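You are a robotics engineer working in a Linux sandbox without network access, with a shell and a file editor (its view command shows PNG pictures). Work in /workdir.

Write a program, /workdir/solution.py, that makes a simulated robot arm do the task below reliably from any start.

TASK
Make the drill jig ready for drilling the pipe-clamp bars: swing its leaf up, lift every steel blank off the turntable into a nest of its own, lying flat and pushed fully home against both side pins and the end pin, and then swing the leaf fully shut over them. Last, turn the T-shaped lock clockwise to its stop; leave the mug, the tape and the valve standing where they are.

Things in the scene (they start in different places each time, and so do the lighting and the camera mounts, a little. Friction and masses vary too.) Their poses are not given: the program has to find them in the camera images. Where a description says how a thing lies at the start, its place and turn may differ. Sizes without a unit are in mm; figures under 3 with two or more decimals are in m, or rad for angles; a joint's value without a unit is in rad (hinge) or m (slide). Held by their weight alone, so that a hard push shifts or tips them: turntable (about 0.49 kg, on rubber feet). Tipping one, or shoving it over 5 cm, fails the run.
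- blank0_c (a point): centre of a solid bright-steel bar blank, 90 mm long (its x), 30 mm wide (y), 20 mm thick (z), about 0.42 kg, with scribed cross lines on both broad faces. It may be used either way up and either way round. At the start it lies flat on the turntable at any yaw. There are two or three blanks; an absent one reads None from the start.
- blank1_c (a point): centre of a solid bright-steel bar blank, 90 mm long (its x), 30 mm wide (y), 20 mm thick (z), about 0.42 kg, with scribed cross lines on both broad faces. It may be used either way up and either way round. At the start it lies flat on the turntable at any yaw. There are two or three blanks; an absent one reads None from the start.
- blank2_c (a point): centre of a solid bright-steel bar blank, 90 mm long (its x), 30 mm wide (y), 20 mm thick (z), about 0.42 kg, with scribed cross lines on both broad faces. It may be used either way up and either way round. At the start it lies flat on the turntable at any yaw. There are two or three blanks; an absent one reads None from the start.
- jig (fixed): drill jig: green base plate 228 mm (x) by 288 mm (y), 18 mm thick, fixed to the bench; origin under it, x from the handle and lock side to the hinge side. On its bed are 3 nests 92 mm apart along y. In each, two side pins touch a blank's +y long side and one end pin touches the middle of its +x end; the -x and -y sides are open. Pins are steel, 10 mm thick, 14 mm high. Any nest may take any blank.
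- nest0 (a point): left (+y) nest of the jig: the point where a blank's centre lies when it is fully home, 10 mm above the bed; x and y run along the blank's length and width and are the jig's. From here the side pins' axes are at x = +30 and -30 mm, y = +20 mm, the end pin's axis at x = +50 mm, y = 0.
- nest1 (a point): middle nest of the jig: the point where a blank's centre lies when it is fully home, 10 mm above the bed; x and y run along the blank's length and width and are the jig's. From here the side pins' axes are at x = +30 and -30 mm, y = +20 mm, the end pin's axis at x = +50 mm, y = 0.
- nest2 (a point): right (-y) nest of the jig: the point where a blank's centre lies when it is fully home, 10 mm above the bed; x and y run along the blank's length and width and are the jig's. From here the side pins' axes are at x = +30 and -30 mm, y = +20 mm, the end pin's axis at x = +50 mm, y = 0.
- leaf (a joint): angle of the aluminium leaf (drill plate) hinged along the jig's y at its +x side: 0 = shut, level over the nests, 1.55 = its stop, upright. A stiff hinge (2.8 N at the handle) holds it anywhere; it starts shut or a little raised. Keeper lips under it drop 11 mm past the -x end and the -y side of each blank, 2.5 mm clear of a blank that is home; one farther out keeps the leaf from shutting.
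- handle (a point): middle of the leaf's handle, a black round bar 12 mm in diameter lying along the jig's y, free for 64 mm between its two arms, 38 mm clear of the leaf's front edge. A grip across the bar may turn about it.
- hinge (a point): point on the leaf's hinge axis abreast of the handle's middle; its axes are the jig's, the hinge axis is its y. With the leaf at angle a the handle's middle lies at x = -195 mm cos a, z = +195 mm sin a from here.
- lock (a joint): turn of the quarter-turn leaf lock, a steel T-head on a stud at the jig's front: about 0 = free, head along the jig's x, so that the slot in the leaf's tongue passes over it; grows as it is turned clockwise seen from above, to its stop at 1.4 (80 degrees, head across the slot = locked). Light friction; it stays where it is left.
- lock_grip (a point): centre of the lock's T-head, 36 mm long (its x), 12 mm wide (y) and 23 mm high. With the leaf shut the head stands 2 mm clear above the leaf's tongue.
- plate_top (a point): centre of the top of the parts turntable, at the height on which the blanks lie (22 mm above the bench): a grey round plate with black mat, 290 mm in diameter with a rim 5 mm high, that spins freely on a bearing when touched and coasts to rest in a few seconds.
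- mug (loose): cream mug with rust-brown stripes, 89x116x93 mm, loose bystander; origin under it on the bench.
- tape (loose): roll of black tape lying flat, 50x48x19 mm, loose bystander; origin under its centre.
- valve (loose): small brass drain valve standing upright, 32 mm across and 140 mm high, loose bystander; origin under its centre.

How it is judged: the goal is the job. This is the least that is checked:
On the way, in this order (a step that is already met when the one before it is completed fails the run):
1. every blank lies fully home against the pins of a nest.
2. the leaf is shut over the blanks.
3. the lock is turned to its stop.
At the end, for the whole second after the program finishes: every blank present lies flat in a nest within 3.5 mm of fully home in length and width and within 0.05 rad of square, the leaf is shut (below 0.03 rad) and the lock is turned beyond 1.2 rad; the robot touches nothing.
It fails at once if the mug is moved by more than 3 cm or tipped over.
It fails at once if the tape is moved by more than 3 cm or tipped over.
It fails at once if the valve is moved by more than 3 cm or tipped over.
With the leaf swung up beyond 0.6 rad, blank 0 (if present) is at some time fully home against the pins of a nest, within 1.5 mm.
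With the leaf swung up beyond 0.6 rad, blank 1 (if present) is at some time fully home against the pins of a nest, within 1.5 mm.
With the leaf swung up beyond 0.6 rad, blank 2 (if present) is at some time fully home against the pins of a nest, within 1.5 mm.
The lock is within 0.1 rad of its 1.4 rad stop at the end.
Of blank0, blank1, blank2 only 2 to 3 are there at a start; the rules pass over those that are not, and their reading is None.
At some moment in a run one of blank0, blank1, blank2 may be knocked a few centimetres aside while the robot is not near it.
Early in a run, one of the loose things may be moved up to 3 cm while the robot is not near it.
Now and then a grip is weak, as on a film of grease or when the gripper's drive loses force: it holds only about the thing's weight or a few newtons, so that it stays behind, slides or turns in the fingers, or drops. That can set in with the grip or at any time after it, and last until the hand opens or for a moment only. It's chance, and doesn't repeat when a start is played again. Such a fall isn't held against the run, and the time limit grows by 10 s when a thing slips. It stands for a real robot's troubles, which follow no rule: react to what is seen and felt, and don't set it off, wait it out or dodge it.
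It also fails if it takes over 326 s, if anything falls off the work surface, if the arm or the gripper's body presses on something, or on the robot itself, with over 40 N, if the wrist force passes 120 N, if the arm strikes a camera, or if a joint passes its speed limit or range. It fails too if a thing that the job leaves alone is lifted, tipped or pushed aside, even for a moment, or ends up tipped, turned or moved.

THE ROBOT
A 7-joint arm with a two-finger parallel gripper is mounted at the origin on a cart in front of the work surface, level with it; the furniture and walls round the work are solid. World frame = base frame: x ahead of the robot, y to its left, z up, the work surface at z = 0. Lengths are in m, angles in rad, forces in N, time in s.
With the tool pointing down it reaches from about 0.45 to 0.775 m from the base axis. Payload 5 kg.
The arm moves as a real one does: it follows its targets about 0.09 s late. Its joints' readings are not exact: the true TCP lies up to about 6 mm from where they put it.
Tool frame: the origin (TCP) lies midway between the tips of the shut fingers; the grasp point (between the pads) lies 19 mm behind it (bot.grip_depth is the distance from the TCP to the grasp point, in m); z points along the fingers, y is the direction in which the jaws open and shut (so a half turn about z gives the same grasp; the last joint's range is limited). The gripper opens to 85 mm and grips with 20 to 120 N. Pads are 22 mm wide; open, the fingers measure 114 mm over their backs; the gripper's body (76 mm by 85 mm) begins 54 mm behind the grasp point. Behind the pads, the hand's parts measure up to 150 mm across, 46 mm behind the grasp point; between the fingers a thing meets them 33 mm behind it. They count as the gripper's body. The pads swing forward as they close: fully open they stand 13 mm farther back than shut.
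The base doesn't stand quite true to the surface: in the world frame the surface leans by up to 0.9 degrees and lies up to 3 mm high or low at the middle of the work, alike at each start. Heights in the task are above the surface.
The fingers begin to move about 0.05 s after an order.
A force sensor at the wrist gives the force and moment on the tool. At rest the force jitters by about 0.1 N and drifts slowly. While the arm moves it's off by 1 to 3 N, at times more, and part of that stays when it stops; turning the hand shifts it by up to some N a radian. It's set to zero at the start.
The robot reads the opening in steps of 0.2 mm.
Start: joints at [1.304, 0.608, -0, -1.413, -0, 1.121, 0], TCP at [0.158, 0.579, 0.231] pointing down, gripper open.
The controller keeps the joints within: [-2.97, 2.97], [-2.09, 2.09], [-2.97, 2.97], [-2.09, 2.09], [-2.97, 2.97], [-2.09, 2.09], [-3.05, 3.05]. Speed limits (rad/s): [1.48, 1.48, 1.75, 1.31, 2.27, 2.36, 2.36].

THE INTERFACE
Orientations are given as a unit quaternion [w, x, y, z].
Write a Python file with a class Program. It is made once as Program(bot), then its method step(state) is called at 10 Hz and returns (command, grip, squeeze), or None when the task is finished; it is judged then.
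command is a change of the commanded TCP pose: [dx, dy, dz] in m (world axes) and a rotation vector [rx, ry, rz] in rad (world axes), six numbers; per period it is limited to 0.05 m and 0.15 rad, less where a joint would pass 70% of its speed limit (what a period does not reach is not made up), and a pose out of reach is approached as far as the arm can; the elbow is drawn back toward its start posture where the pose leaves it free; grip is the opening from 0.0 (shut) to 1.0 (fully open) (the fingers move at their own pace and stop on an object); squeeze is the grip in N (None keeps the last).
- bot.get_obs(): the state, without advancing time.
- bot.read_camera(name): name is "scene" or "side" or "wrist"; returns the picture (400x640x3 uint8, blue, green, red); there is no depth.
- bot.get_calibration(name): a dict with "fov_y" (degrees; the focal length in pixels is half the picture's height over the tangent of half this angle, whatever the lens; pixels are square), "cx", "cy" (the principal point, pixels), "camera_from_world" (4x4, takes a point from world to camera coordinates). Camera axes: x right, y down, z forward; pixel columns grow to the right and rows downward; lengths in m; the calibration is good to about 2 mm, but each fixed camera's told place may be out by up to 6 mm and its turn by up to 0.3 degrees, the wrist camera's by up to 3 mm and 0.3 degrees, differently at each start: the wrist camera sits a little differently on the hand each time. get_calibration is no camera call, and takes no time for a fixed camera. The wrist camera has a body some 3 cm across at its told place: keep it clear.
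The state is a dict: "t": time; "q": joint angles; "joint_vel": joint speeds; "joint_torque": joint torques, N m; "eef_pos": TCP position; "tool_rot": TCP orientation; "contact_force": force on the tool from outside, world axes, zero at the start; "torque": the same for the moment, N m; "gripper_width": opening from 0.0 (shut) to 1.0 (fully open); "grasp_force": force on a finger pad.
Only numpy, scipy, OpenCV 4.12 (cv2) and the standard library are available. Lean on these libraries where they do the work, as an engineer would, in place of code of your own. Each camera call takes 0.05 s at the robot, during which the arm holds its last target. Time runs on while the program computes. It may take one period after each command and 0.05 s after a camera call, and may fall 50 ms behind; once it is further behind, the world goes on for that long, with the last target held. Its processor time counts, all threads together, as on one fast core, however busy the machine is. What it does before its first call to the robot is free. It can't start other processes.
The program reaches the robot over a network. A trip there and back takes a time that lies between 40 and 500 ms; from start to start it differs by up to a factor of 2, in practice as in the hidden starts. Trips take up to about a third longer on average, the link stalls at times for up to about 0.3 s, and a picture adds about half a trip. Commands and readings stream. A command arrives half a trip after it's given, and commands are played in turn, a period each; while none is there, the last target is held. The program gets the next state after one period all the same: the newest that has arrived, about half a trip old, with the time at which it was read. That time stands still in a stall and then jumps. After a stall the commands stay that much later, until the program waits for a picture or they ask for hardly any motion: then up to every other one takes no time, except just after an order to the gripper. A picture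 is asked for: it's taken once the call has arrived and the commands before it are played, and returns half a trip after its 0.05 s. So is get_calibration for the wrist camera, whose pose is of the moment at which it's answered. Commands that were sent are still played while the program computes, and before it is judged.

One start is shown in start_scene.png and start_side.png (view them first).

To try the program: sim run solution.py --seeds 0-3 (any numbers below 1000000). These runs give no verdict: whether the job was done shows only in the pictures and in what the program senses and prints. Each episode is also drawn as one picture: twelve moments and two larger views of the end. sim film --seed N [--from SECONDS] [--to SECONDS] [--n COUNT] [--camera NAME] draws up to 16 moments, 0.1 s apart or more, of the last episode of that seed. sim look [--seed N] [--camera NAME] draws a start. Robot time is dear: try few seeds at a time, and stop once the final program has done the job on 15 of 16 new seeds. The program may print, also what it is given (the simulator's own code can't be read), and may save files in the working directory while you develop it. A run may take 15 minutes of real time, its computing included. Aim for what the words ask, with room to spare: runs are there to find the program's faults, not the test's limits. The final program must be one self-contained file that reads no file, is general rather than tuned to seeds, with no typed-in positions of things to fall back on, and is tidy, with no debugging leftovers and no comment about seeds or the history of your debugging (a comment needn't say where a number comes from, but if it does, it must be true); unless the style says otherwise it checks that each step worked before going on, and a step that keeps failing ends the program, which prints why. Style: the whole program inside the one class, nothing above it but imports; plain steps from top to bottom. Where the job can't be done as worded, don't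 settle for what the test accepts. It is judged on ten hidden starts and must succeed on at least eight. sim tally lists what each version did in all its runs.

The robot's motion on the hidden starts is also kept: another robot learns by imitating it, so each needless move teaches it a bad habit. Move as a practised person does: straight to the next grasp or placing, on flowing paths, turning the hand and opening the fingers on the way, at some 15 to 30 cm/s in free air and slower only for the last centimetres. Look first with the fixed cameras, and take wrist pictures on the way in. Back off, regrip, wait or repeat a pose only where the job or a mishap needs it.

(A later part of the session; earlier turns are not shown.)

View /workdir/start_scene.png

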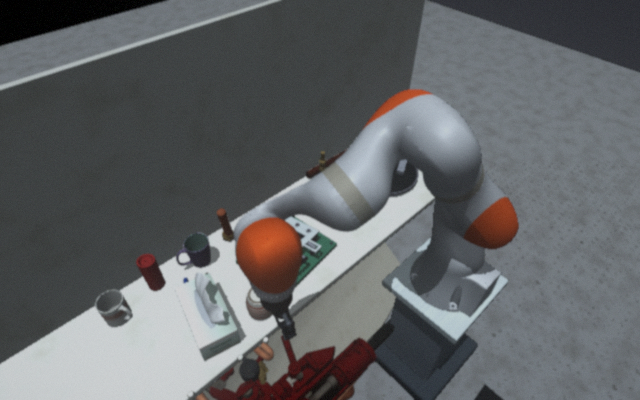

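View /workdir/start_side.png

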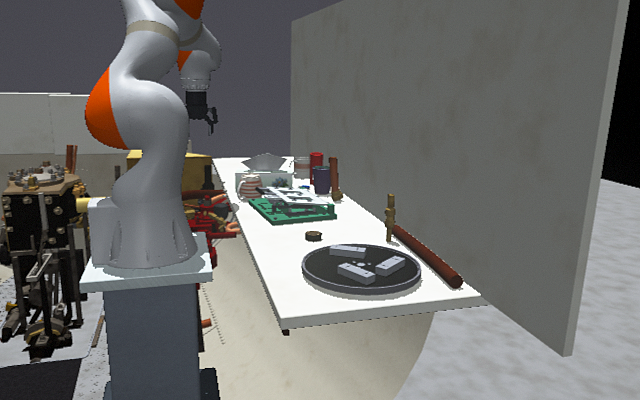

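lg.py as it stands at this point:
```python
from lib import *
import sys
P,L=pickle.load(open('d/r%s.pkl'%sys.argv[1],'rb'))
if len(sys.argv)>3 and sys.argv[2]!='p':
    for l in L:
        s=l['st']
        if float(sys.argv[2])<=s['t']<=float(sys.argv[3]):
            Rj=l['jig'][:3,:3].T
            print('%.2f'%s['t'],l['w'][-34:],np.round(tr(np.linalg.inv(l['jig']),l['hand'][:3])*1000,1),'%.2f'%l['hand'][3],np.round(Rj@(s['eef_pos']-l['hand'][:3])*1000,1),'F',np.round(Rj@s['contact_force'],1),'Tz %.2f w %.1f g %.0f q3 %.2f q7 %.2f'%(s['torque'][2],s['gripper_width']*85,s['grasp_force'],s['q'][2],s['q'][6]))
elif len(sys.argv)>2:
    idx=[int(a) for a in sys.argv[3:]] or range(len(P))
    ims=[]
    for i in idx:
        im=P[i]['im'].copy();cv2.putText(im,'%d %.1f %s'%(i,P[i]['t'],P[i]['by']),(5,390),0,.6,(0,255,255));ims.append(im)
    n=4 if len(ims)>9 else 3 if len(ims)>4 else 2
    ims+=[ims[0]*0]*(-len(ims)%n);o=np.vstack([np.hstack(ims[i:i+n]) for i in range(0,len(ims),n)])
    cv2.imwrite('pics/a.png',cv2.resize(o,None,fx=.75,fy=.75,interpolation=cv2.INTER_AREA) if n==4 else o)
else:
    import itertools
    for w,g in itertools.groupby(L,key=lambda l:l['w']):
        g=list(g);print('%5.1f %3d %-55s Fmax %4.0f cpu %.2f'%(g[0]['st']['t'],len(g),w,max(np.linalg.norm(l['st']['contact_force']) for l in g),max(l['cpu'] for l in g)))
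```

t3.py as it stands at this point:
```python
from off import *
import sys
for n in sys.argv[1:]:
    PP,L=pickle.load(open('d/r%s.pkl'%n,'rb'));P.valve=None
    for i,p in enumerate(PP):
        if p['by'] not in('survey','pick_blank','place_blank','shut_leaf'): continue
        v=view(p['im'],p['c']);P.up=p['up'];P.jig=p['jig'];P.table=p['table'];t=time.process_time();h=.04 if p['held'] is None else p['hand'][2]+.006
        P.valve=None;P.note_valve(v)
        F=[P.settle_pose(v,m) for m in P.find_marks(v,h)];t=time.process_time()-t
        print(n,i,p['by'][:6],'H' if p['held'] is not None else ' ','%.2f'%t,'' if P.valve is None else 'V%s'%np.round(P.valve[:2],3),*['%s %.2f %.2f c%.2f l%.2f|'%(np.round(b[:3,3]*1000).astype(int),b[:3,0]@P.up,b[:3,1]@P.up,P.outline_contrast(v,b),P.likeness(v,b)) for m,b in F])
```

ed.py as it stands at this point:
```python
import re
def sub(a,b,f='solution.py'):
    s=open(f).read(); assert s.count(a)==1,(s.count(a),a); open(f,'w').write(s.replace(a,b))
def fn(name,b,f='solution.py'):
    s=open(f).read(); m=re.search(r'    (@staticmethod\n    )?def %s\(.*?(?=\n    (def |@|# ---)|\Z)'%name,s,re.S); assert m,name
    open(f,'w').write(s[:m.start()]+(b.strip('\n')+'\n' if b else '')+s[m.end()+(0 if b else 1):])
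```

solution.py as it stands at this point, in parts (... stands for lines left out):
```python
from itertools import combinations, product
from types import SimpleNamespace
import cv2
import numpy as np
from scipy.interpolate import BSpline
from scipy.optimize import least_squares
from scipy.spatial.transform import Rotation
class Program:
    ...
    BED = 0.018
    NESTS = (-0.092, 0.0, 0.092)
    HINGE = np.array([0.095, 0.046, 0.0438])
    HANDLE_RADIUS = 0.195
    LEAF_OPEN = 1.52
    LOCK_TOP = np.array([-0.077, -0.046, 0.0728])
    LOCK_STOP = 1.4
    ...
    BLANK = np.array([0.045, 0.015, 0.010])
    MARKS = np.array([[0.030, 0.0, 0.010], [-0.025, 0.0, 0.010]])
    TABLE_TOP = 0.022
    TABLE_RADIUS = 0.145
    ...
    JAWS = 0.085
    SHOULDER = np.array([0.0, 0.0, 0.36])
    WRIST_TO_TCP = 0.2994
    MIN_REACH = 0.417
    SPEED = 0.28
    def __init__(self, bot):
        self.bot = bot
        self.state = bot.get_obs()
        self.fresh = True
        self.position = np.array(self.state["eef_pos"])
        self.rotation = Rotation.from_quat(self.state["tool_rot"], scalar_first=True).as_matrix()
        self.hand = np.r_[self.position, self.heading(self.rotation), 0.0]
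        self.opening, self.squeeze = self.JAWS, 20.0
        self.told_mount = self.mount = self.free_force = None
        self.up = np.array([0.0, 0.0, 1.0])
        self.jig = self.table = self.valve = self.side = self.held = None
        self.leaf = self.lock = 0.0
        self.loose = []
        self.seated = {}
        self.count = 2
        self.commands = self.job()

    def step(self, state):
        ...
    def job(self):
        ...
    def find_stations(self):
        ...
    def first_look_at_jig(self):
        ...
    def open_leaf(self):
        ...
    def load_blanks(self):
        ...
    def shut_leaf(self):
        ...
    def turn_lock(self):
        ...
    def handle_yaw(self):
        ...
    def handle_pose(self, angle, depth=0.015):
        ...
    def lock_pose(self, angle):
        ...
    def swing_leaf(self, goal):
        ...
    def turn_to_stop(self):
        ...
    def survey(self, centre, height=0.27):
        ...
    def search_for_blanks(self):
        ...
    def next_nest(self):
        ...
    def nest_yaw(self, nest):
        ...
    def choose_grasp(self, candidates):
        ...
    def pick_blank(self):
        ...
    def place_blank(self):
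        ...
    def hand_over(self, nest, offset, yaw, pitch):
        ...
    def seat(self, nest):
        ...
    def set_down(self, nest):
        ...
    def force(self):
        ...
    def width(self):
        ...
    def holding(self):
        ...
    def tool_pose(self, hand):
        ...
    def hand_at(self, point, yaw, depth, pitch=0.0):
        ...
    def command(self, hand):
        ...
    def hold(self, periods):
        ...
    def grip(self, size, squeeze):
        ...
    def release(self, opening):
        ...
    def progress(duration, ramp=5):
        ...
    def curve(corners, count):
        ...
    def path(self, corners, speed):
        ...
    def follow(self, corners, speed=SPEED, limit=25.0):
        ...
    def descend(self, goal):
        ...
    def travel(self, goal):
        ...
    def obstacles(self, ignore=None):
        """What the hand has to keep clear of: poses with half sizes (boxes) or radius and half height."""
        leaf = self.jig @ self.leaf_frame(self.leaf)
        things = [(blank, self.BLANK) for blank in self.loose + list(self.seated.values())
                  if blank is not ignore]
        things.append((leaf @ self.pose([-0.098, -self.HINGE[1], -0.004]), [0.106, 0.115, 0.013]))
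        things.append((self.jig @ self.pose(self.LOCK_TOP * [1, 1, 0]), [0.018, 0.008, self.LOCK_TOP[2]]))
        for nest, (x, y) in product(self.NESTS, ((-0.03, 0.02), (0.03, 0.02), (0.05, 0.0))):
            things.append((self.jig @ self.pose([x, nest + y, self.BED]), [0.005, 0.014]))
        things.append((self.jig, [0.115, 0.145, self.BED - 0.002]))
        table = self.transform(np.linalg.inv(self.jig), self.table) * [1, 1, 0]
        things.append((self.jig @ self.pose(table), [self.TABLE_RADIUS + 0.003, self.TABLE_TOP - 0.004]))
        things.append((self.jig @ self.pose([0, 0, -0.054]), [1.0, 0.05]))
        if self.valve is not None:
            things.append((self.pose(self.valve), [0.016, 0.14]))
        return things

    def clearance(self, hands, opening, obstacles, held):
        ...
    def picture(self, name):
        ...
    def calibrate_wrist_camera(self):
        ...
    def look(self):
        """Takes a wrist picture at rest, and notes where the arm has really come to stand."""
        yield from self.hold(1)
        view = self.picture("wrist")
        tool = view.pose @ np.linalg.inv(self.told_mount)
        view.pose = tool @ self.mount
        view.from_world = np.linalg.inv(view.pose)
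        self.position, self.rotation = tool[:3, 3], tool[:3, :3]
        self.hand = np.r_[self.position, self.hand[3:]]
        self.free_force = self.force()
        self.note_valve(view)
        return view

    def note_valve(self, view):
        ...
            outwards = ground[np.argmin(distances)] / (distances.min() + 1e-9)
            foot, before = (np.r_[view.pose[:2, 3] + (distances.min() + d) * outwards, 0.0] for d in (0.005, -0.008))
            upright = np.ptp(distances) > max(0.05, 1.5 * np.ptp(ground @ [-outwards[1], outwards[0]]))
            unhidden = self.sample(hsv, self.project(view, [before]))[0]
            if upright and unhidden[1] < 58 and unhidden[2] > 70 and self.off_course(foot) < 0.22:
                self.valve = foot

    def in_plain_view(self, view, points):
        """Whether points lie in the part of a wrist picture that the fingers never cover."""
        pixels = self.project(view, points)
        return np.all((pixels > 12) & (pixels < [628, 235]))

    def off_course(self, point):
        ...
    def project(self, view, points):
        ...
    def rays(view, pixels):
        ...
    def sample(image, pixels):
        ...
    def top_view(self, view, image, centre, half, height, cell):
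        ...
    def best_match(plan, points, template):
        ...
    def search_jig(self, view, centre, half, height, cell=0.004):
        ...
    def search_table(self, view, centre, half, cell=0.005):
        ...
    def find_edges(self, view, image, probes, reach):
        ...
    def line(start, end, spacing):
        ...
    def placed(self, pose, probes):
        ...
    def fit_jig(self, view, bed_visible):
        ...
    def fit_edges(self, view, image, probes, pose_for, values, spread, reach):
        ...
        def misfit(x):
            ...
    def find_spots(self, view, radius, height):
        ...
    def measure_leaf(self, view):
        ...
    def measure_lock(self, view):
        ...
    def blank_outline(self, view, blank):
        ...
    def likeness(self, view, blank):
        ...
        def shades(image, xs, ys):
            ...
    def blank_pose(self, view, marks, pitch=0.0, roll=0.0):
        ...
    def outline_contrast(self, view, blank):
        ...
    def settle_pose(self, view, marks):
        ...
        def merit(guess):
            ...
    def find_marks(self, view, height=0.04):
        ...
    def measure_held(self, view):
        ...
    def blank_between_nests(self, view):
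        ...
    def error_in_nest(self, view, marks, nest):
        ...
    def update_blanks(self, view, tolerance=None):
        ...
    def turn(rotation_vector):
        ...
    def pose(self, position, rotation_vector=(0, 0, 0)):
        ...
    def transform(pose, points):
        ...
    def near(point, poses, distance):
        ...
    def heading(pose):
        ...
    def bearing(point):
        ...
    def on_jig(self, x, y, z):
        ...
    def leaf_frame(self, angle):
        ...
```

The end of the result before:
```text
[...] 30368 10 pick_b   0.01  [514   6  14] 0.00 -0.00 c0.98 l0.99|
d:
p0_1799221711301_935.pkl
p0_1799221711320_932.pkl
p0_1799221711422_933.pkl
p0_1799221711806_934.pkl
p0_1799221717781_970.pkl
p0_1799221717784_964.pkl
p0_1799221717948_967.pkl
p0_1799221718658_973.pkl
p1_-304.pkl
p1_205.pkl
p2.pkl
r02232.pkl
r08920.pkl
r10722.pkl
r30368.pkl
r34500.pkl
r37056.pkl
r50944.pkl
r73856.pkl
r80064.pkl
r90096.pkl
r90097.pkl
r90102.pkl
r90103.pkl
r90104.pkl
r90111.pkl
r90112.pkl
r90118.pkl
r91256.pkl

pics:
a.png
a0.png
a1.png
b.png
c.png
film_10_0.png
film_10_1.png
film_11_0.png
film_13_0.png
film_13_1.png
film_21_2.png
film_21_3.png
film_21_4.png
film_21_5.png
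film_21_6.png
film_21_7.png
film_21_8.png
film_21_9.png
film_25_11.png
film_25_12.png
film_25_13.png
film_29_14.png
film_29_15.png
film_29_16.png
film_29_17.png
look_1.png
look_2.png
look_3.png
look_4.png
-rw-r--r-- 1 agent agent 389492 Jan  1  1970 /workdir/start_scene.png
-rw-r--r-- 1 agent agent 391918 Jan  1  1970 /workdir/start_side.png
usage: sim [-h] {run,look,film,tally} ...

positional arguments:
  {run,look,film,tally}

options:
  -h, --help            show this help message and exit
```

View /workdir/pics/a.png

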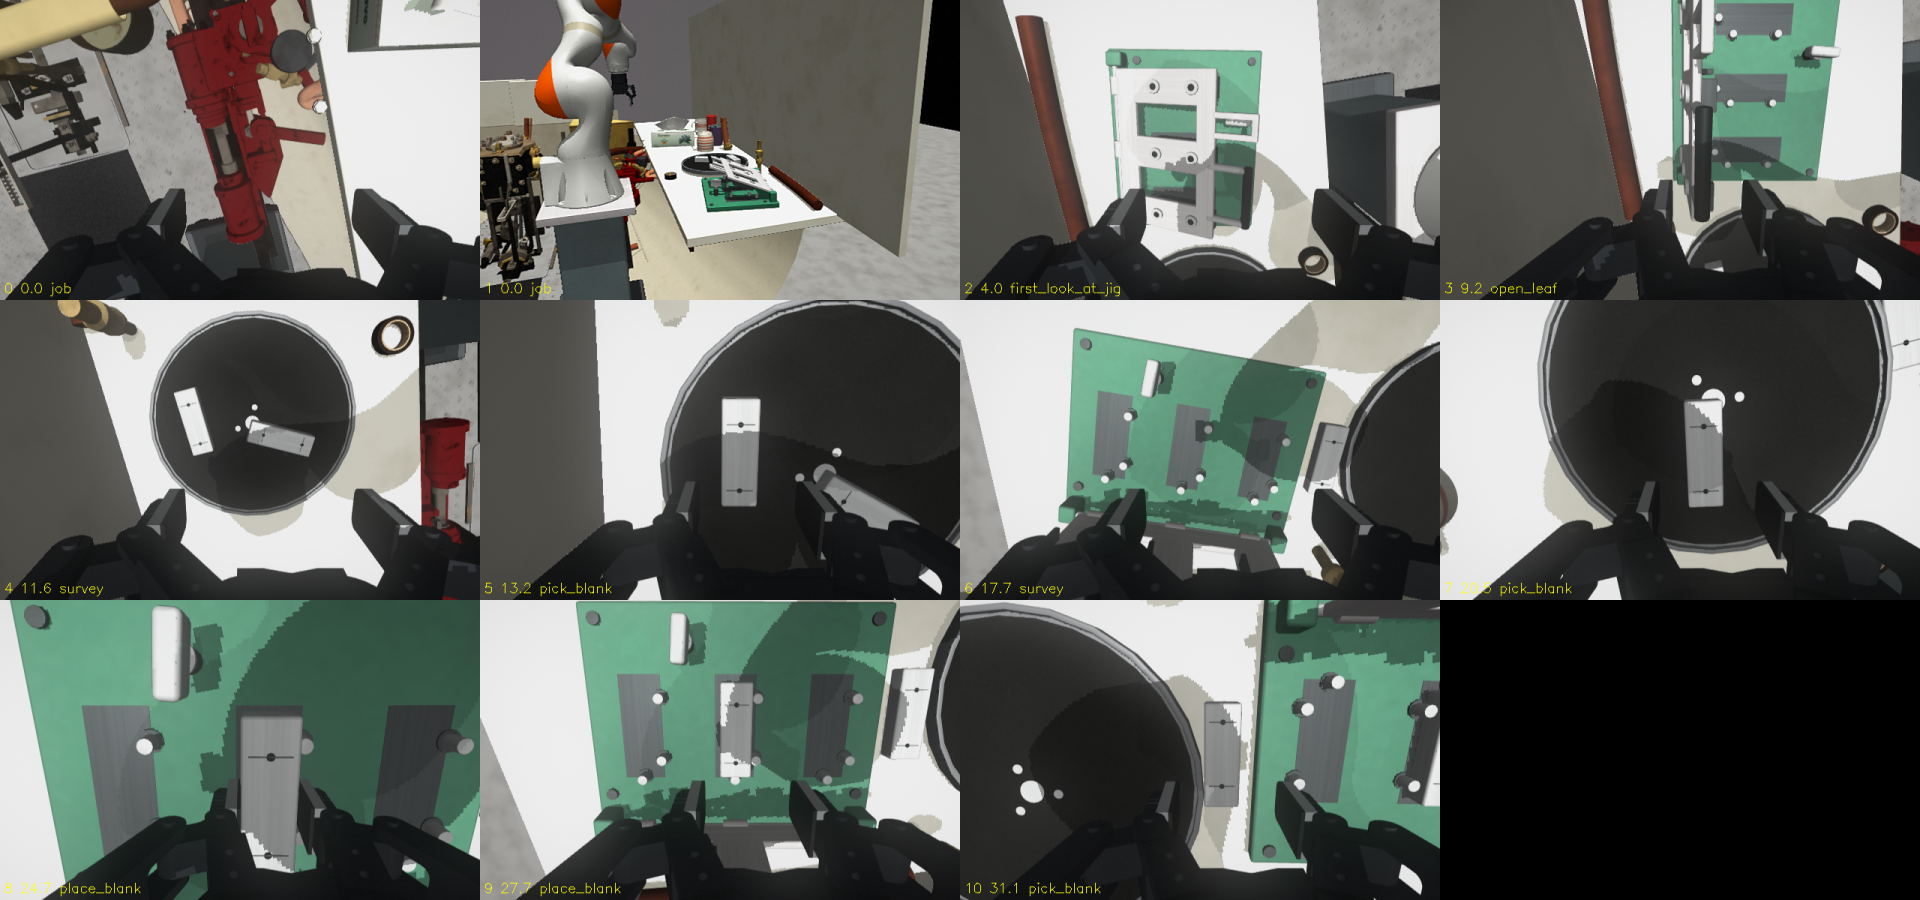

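```bash
cd /workdir && python3 lg.py 02232 p; cp pics/a.png pics/b.png; python3 t3.py 02232; python3 lg.py 08920 p; cp pics/a.png pics/c.png; python3 t3.py 08920; python3 lg.py 80064 p; python3 t3.py 80064
```

View /workdir/pics/b.png

View /workdir/pics/c.png

View /workdir/pics/a.png

```text
02232 4 survey   0.05  [ 472 -222   34] -0.00 0.00 c1.00 l1.00| [ 382 -298   33] -0.00 0.00 c1.00 l0.99| [ 384 -194   33] -0.00 0.00 c1.00 l0.85|
02232 5 pick_b   0.02  [ 384 -194   34] -0.00 0.00 c0.96 l1.00| [ 472 -222   35] 0.00 -0.00 c1.00 l0.94|
02232 6 survey   0.01  [435 -35  13] -0.00 0.00 c0.96 l1.00|
02232 7 pick_b   0.01  [ 385 -195   34] -0.00 -0.00 c0.95 l0.98| [436 -35  13] -0.00 0.00 c0.95 l0.70|
02232 8 place_ H 0.11  [453 139  52] 0.00 0.00 c0.75 l0.90|
02232 9 place_   0.01  [459 143  32] 0.00 -0.00 c0.95 l0.93|
02232 10 pick_b   0.01  [ 382 -294   33] 0.00 0.00 c1.00 l0.89|
02232 11 survey   0.01  [457 141  33] 0.00 0.00 c0.84 l1.00| [387 -22  14] -0.00 -0.00 c0.92 l1.00|
02232 12 pick_b   0.01  [388 -22  13] -0.00 0.00 c0.95 l0.91|
02232 13 place_ H 0.11  [459 143  33] -0.00 0.00 c0.81 l0.88| [461 231  52] 0.00 -0.00 c0.77 l0.88|
02232 14 place_   0.02  [458 143  33] -0.00 0.00 c0.94 l0.99| [465 235  34] -0.00 -0.00 c0.95 l0.86|
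02232 15 pick_b   0.01  [ 384 -190   33] 0.00 0.00 c1.00 l0.92|
02232 16 survey   0.02  [464 234  33] -0.00 -0.00 c0.89 l1.00| [458 142  33] 0.00 0.00 c0.87 l0.88|
02232 17 survey   0.02  [458 142  33] -0.00 -0.00 c0.88 l0.98| [464 234  33] 0.00 0.00 c0.95 l0.95|
02232 18 survey   0.04  [465 234  34] 0.00 0.00 c0.82 l0.98| [459 143  30] -0.00 0.00 c0.89 l1.00|
02232 19 survey   0.03 
08920 4 survey   0.04 V[0.663 0.025] [559 186  37] -0.00 0.00 c1.00 l1.00| [488 280  39] 0.00 -0.00 c1.00 l1.00|
08920 5 pick_b   0.01 V[0.662 0.024] [488 281  41] -0.00 0.00 c0.99 l1.00| [559 187  39] 0.00 -0.00 c1.00 l0.89|
08920 6 survey   0.01  [416 -59  13] 0.00 0.00 c0.96 l1.00|
08920 7 pick_b   0.01  [416 -59  13] 0.00 -0.00 c0.99 l0.93|
08920 8 pick_b   0.01  [418 -60  13] 0.00 -0.00 c1.00 l0.92|
08920 9 place_ H 0.11  [ 447 -264   49] -0.00 0.00 c0.76 l0.90|
08920 10 place_   0.01  [ 454 -262   30] -0.00 -0.00 c0.98 l0.91|
08920 11 pick_b   0.01  [489 281  39] 0.00 0.00 c1.00 l0.89|
08920 12 survey   0.02  [ 452 -261   30] -0.00 0.00 c0.96 l1.00|
08920 13 survey   0.02  [ 453 -261   31] 0.00 0.00 c0.99 l1.00|
08920 14 survey   0.07 V[0.664 0.021] [ 451 -262   29] 0.00 -0.00 c0.97 l1.00|
08920 15 survey   0.05 V[0.66  0.023]
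80064 4 survey   0.02  [ 501 -173   34] 0.00 0.00 c1.00 l1.00| [ 452 -230   33] 0.00 0.00 c1.00 l0.80|
80064 5 pick_b   0.01  [ 453 -230   33] 0.00 -0.00 c0.99 l0.89|
80064 6 survey   0.01  [483 -20  12] 0.00 0.00 c1.00 l1.00| [ 501 -173   34] 0.00 -0.00 c1.00 l1.00|
80064 7 pick_b   0.01  [ 502 -173   34] -0.00 0.00 c0.94 l0.98| [484 -20  12] 0.00 0.00 c0.90 l0.82|
80064 8 pick_b   0.11  [484 -19  12] -0.00 -0.00 c0.71 l0.97|
80064 9 place_ H 0.11  [497 140  51] 0.00 -0.00 c0.71 l0.85|
80064 10 place_   0.01 V[ 0.665 -0.047] [502 144  32] -0.00 0.00 c0.92 l0.95|
80064 11 pick_b   0.01  [ 503 -173   33] -0.00 -0.00 c1.00 l0.89|
80064 12 survey   0.12 V[ 0.665 -0.048] [479  91  31] -0.00 0.00 c0.98 l1.00| [501 144  32] -0.00 0.00 c0.79 l1.00|
80064 13 pick_b   0.02  [499 144  32] 0.00 0.00 c0.93 l1.00| [477  91  31] 0.00 -0.00 c0.83 l0.90|
80064 14 place_ H 0.23  [485 231  52] 0.00 -0.00 c0.71 l0.95| [503 144  32] -0.00 0.00 c0.70 l0.93|
80064 15 place_   0.01  [489 235  33] -0.00 -0.00 c0.92 l1.00| [502 144  32] 0.00 0.00 c0.90 l0.87|
80064 16 shut_l   0.01  [487 234  33] 0.00 0.00 c0.90 l1.00|
80064 17 shut_l   0.01
```

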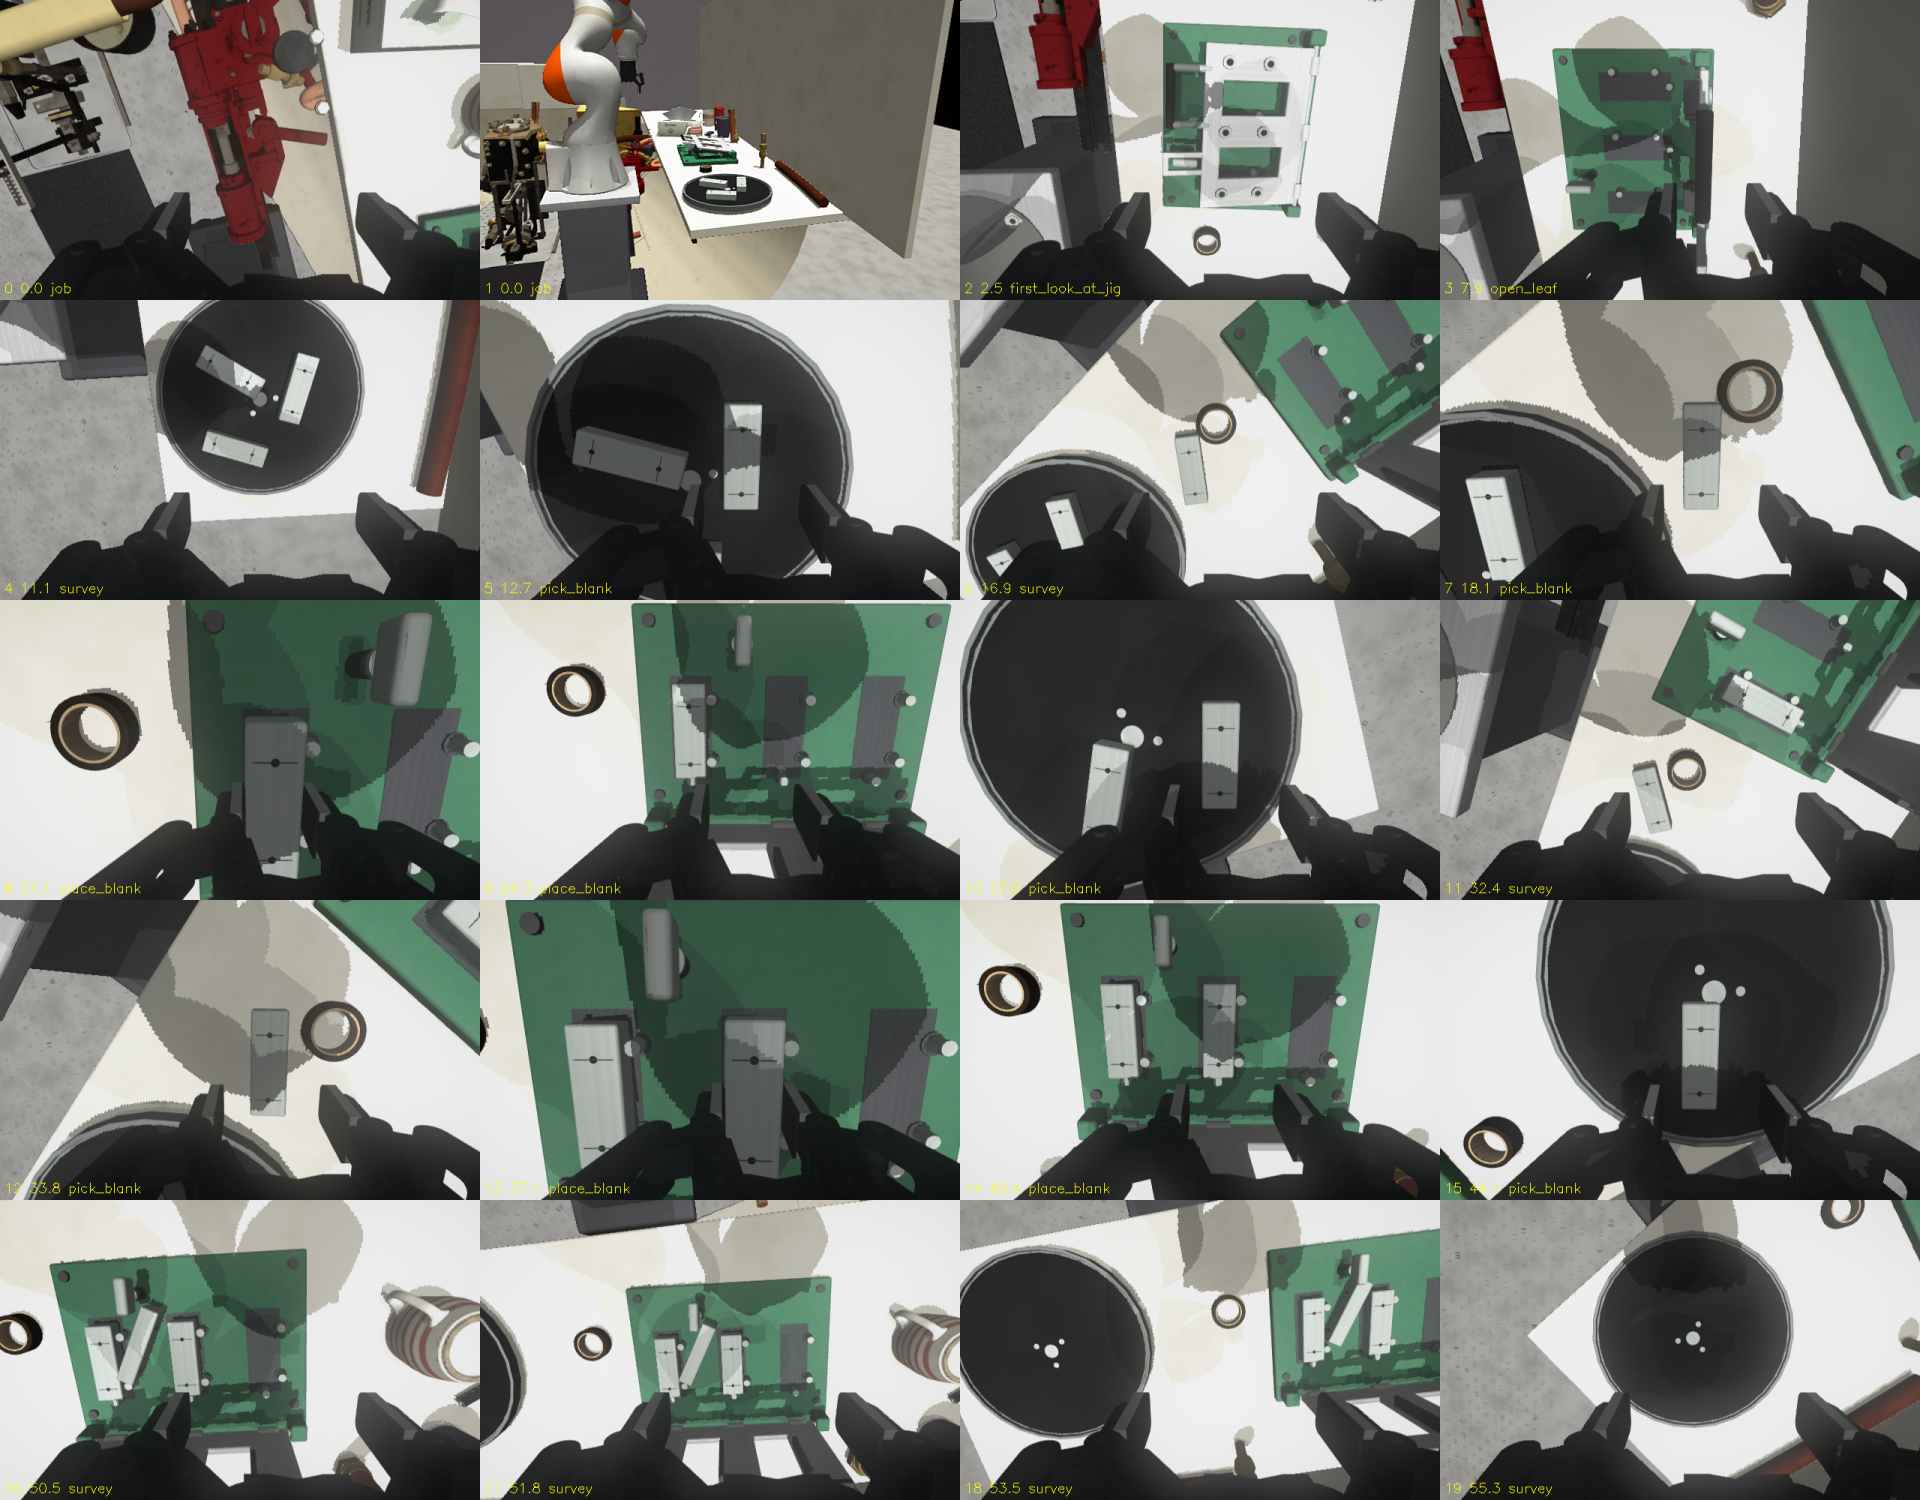

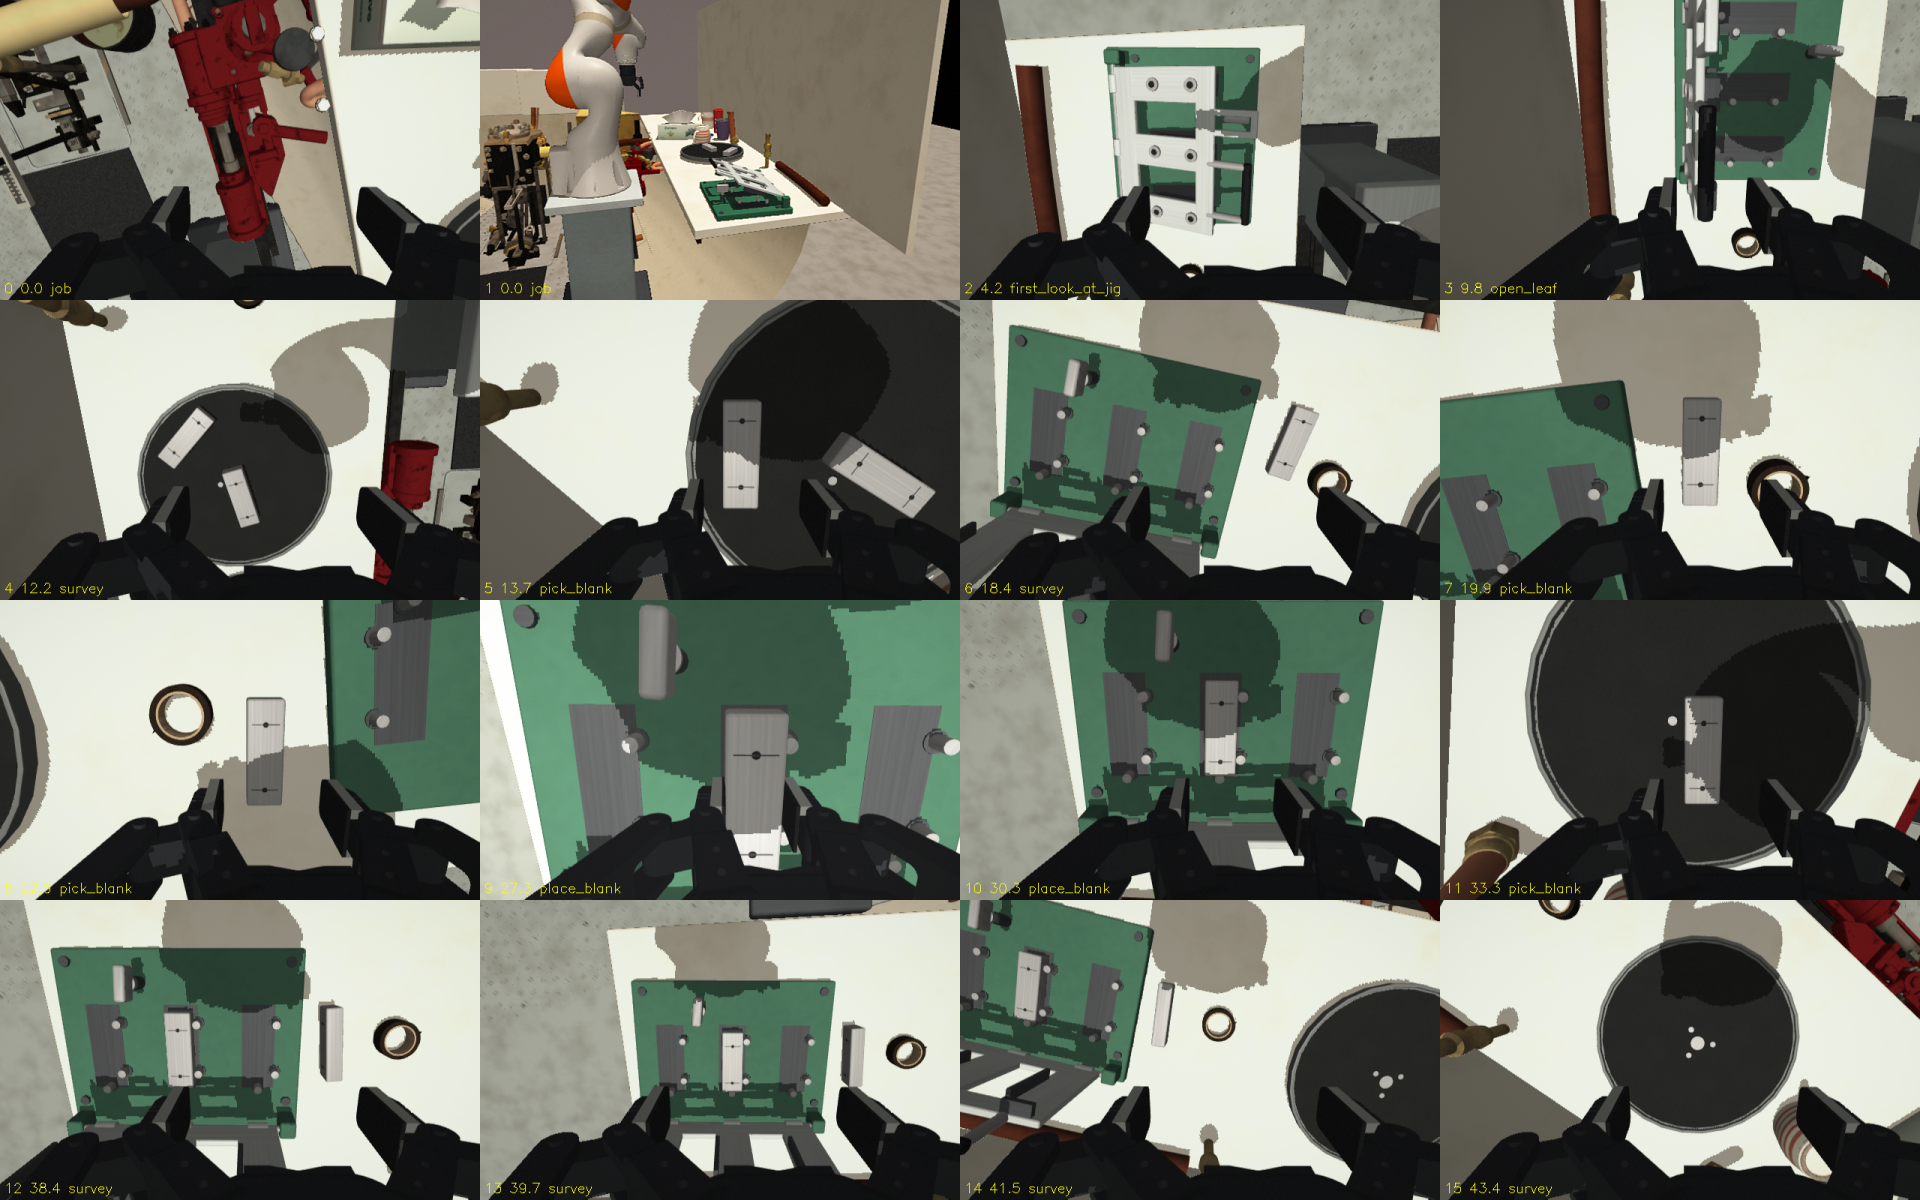

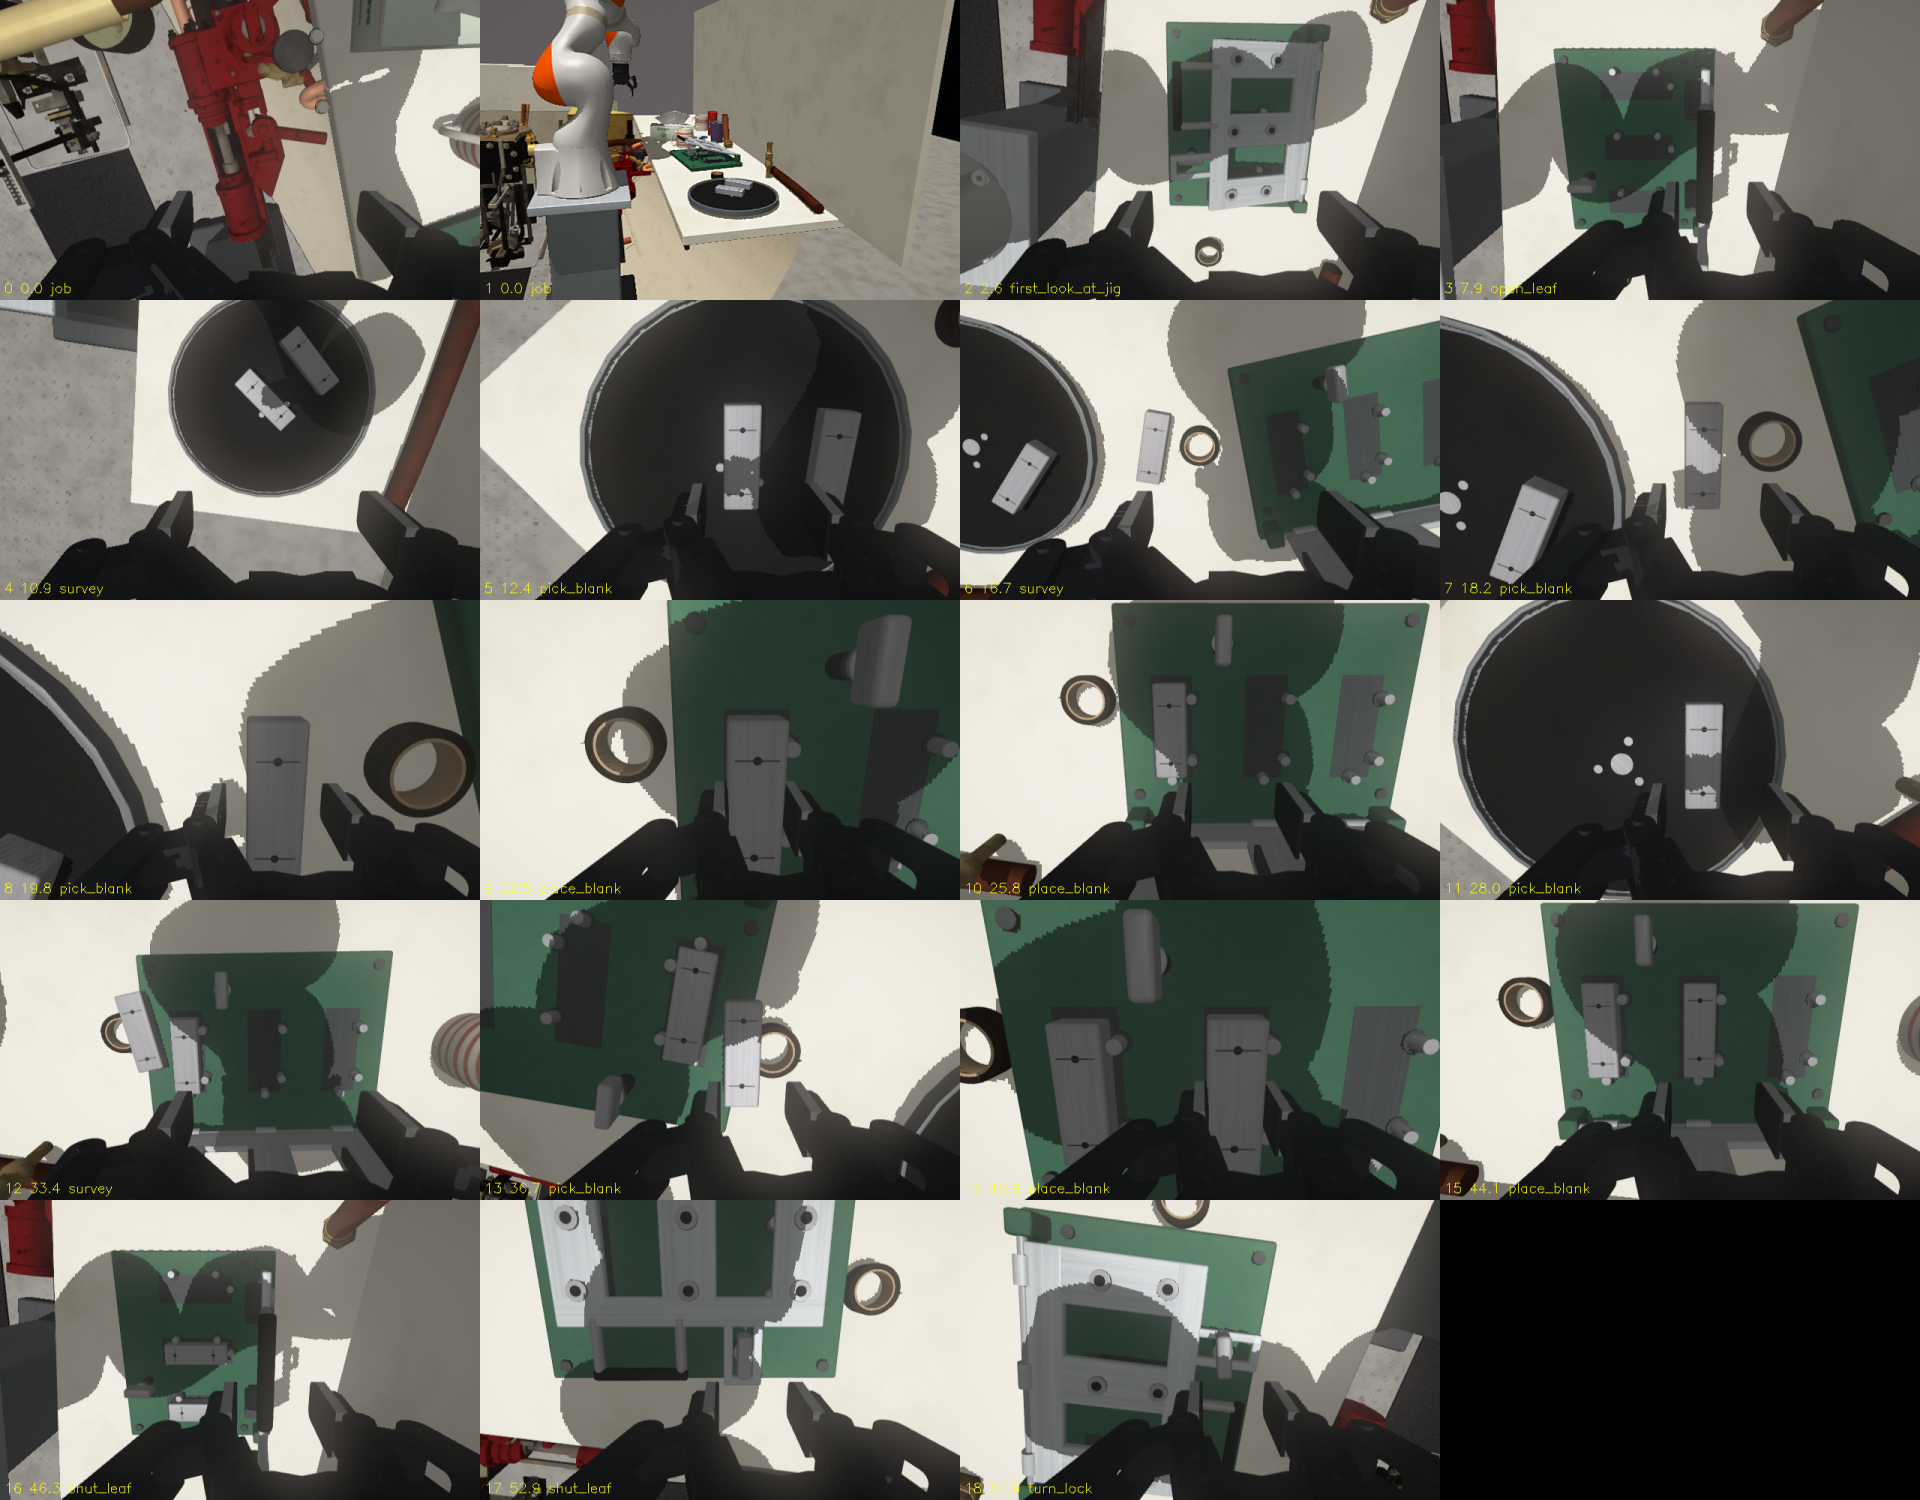

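```bash
cd /workdir && cp solution.py v6.py && cat off.py && cat > e8.py <<'EOF'
from ed import *
sub('''        self.jig = self.table = self.valve = self.side = self.held = None
''','''        self.jig = self.table = self.valve = self.tape = self.side = self.held = None
''')
sub('''        self.note_valve(view)
        return view
''','''        self.note_valve(view)
        self.note_tape(view)
        return view
''')
sub('''    def in_plain_view(self''','''    def note_tape(self, view, cell=0.002):
        """Notes the tape if it shows between the stations: a black ring, lighter inside and all round."""
        middle = (self.table[:2] + self.jig[:2, 3]) / 2
        plan, points = self.top_view(view, view.image[..., 1], middle, (0.2, 0.2), 0.019, cell)
        radius = np.hypot(*np.mgrid[-18:19, -18:19]) * cell
        dark = ((plan > 1) & (plan < 62)).astype(np.float32)
        ring, around, bore = (cv2.filter2D(dark, -1, zone / zone.sum()) for zone in (
            np.abs(radius - 0.022) < 0.002, np.abs(radius - 0.034) < 0.002, radius < 0.016))
        score = ring - around - 0.3 * bore
        self.score = score.max()
        if score.max() > 0.55:
            self.tape = points.reshape(-1, 3)[np.argmax(score)] * [1, 1, 0]

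    def in_plain_view(self''')
sub('''            things.append((self.pose(self.valve), [0.016, 0.14]))
''','''            things.append((self.pose(self.valve), [0.016, 0.14]))
        if self.tape is not None:
            things.append((self.pose(self.tape), [0.026, 0.02]))
''')
EOF
python3 e8.py; cat > t8.py <<'EOF'
from off import *
import sys,glob
for f in sorted(glob.glob('d/r*.pkl')):
    PP,L=pickle.load(open(f,'rb'));o=[]
    for i,p in enumerate(PP):
        if p['by']=='job' or p.get('table') is None: continue
        v=view(p['im'],p['c']);P.jig=p['jig'];P.table=p['table'];P.tape=None;t=time.process_time()
        P.note_tape(v);t=time.process_time()-t
        if P.score>.4:o.append('%d:%.2f%s'%(i,P.score,'' if P.tape is None else np.round(P.tape[:2]*1000).astype(int)))
    print(f,'%.3f'%t,*o)
EOF
python3 t8.py
```

```text
from lib import *
import time,importlib,solution
class Bot:
    def get_obs(s): return {'t':0,'eef_pos':np.array([.158,.579,.231]),'tool_rot':np.array([0,.7949,.6068,0]),'contact_force':np.zeros(3)}
    def read_camera(s,n): return s.im
    def get_calibration(s,n): return s.c
bot=Bot();P=solution.Program(bot)
def view(im,c):
    bot.im,bot.c=im,c;return P.picture('x')
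def x6(T): return np.r_[T[:3,3],R.from_matrix(T[:3,:3]).as_rotvec()]*1000
d/r02232.pkl 0.006 7:0.45 8:0.84[415  31] 9:0.85[414  31] 11:0.46 12:0.41 13:0.42 14:0.79[414  31] 15:0.63[414  39] 16:0.71[414  41] 17:0.57[414  31]
d/r08920.pkl 0.006 4:0.42 6:0.60[460   1] 7:0.54 8:0.90[462   1] 12:0.81[461   3] 13:0.67[457  -3] 14:0.91[459   1] 15:0.44
d/r10722.pkl 0.006 2:0.42 3:0.88[307 -61] 10:0.57[683 145] 11:0.44 12:0.44
d/r30368.pkl 0.006 4:0.68[304  87]
d/r34500.pkl 0.006 3:0.44 7:0.98[301  25] 9:0.56[ 391 -243] 11:0.41
d/r37056.pkl 0.006 2:0.77[464  35] 6:0.67[464  26] 7:0.43 17:0.72[468  32] 20:0.49 22:0.69[466  22] 23:0.77[467  32] 24:0.74[461  28] 25:0.53 26:0.78[468  32] 28:0.52
d/r50944.pkl 0.006 6:0.61[394  28] 7:0.45 8:0.70[396  26] 9:0.73[393  36] 10:0.75[394  28] 11:0.43 12:0.74[393  36] 15:0.71[392  36] 16:0.74[396  28] 21:0.92[376  94] 22:0.94[376  96] 24:0.44 26:0.77[375  94]
d/r73856.pkl 0.006 2:0.71[471  40] 6:0.99[472  41] 8:0.87[474  41] 10:1.00[472  39] 11:0.64[471  40] 13:0.48 14:0.45 16:0.86[470  41] 17:0.46 18:0.95[472  39] 19:0.64[471  40] 21:0.84[468  37] 22:0.41
d/r80064.pkl 0.006 7:0.96[486  37] 8:0.53 9:0.79[488  57] 10:0.46 12:0.41 15:0.91[487  63] 16:0.41
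d/r90096.pkl 0.006 2:0.72[421  36] 6:0.79[422  25] 7:0.82[423  26] 10:0.68[425  38] 17:0.70[422  35] 22:0.70[420  30]
d/r90097.pkl 0.006 12:0.51
d/r90102.pkl 0.006 2:0.75[372  33] 3:0.74[374  33] 14:0.75[375  34] 15:0.70[372  27]
d/r90103.pkl 0.006 3:0.45 12:0.46 13:0.67[470   4] 14:0.47
d/r90104.pkl 0.006 12:0.61[319  34]
d/r90111.pkl 0.006 2:0.46 4:0.79[311   2] 9:0.41 11:0.42 12:0.43
d/r90112.pkl 0.006 2:0.60[472  -7] 5:0.45 10:0.56[271 232] 22:0.47 23:0.45 30:0.56[358 236] 32:0.43
d/r90118.pkl 0.006 2:0.66[452 -26] 6:0.55[455 -27] 7:0.54 8:0.81[456 -23] 10:0.43 12:0.76[453 -25] 13:0.46
d/r91256.pkl 0.006
```

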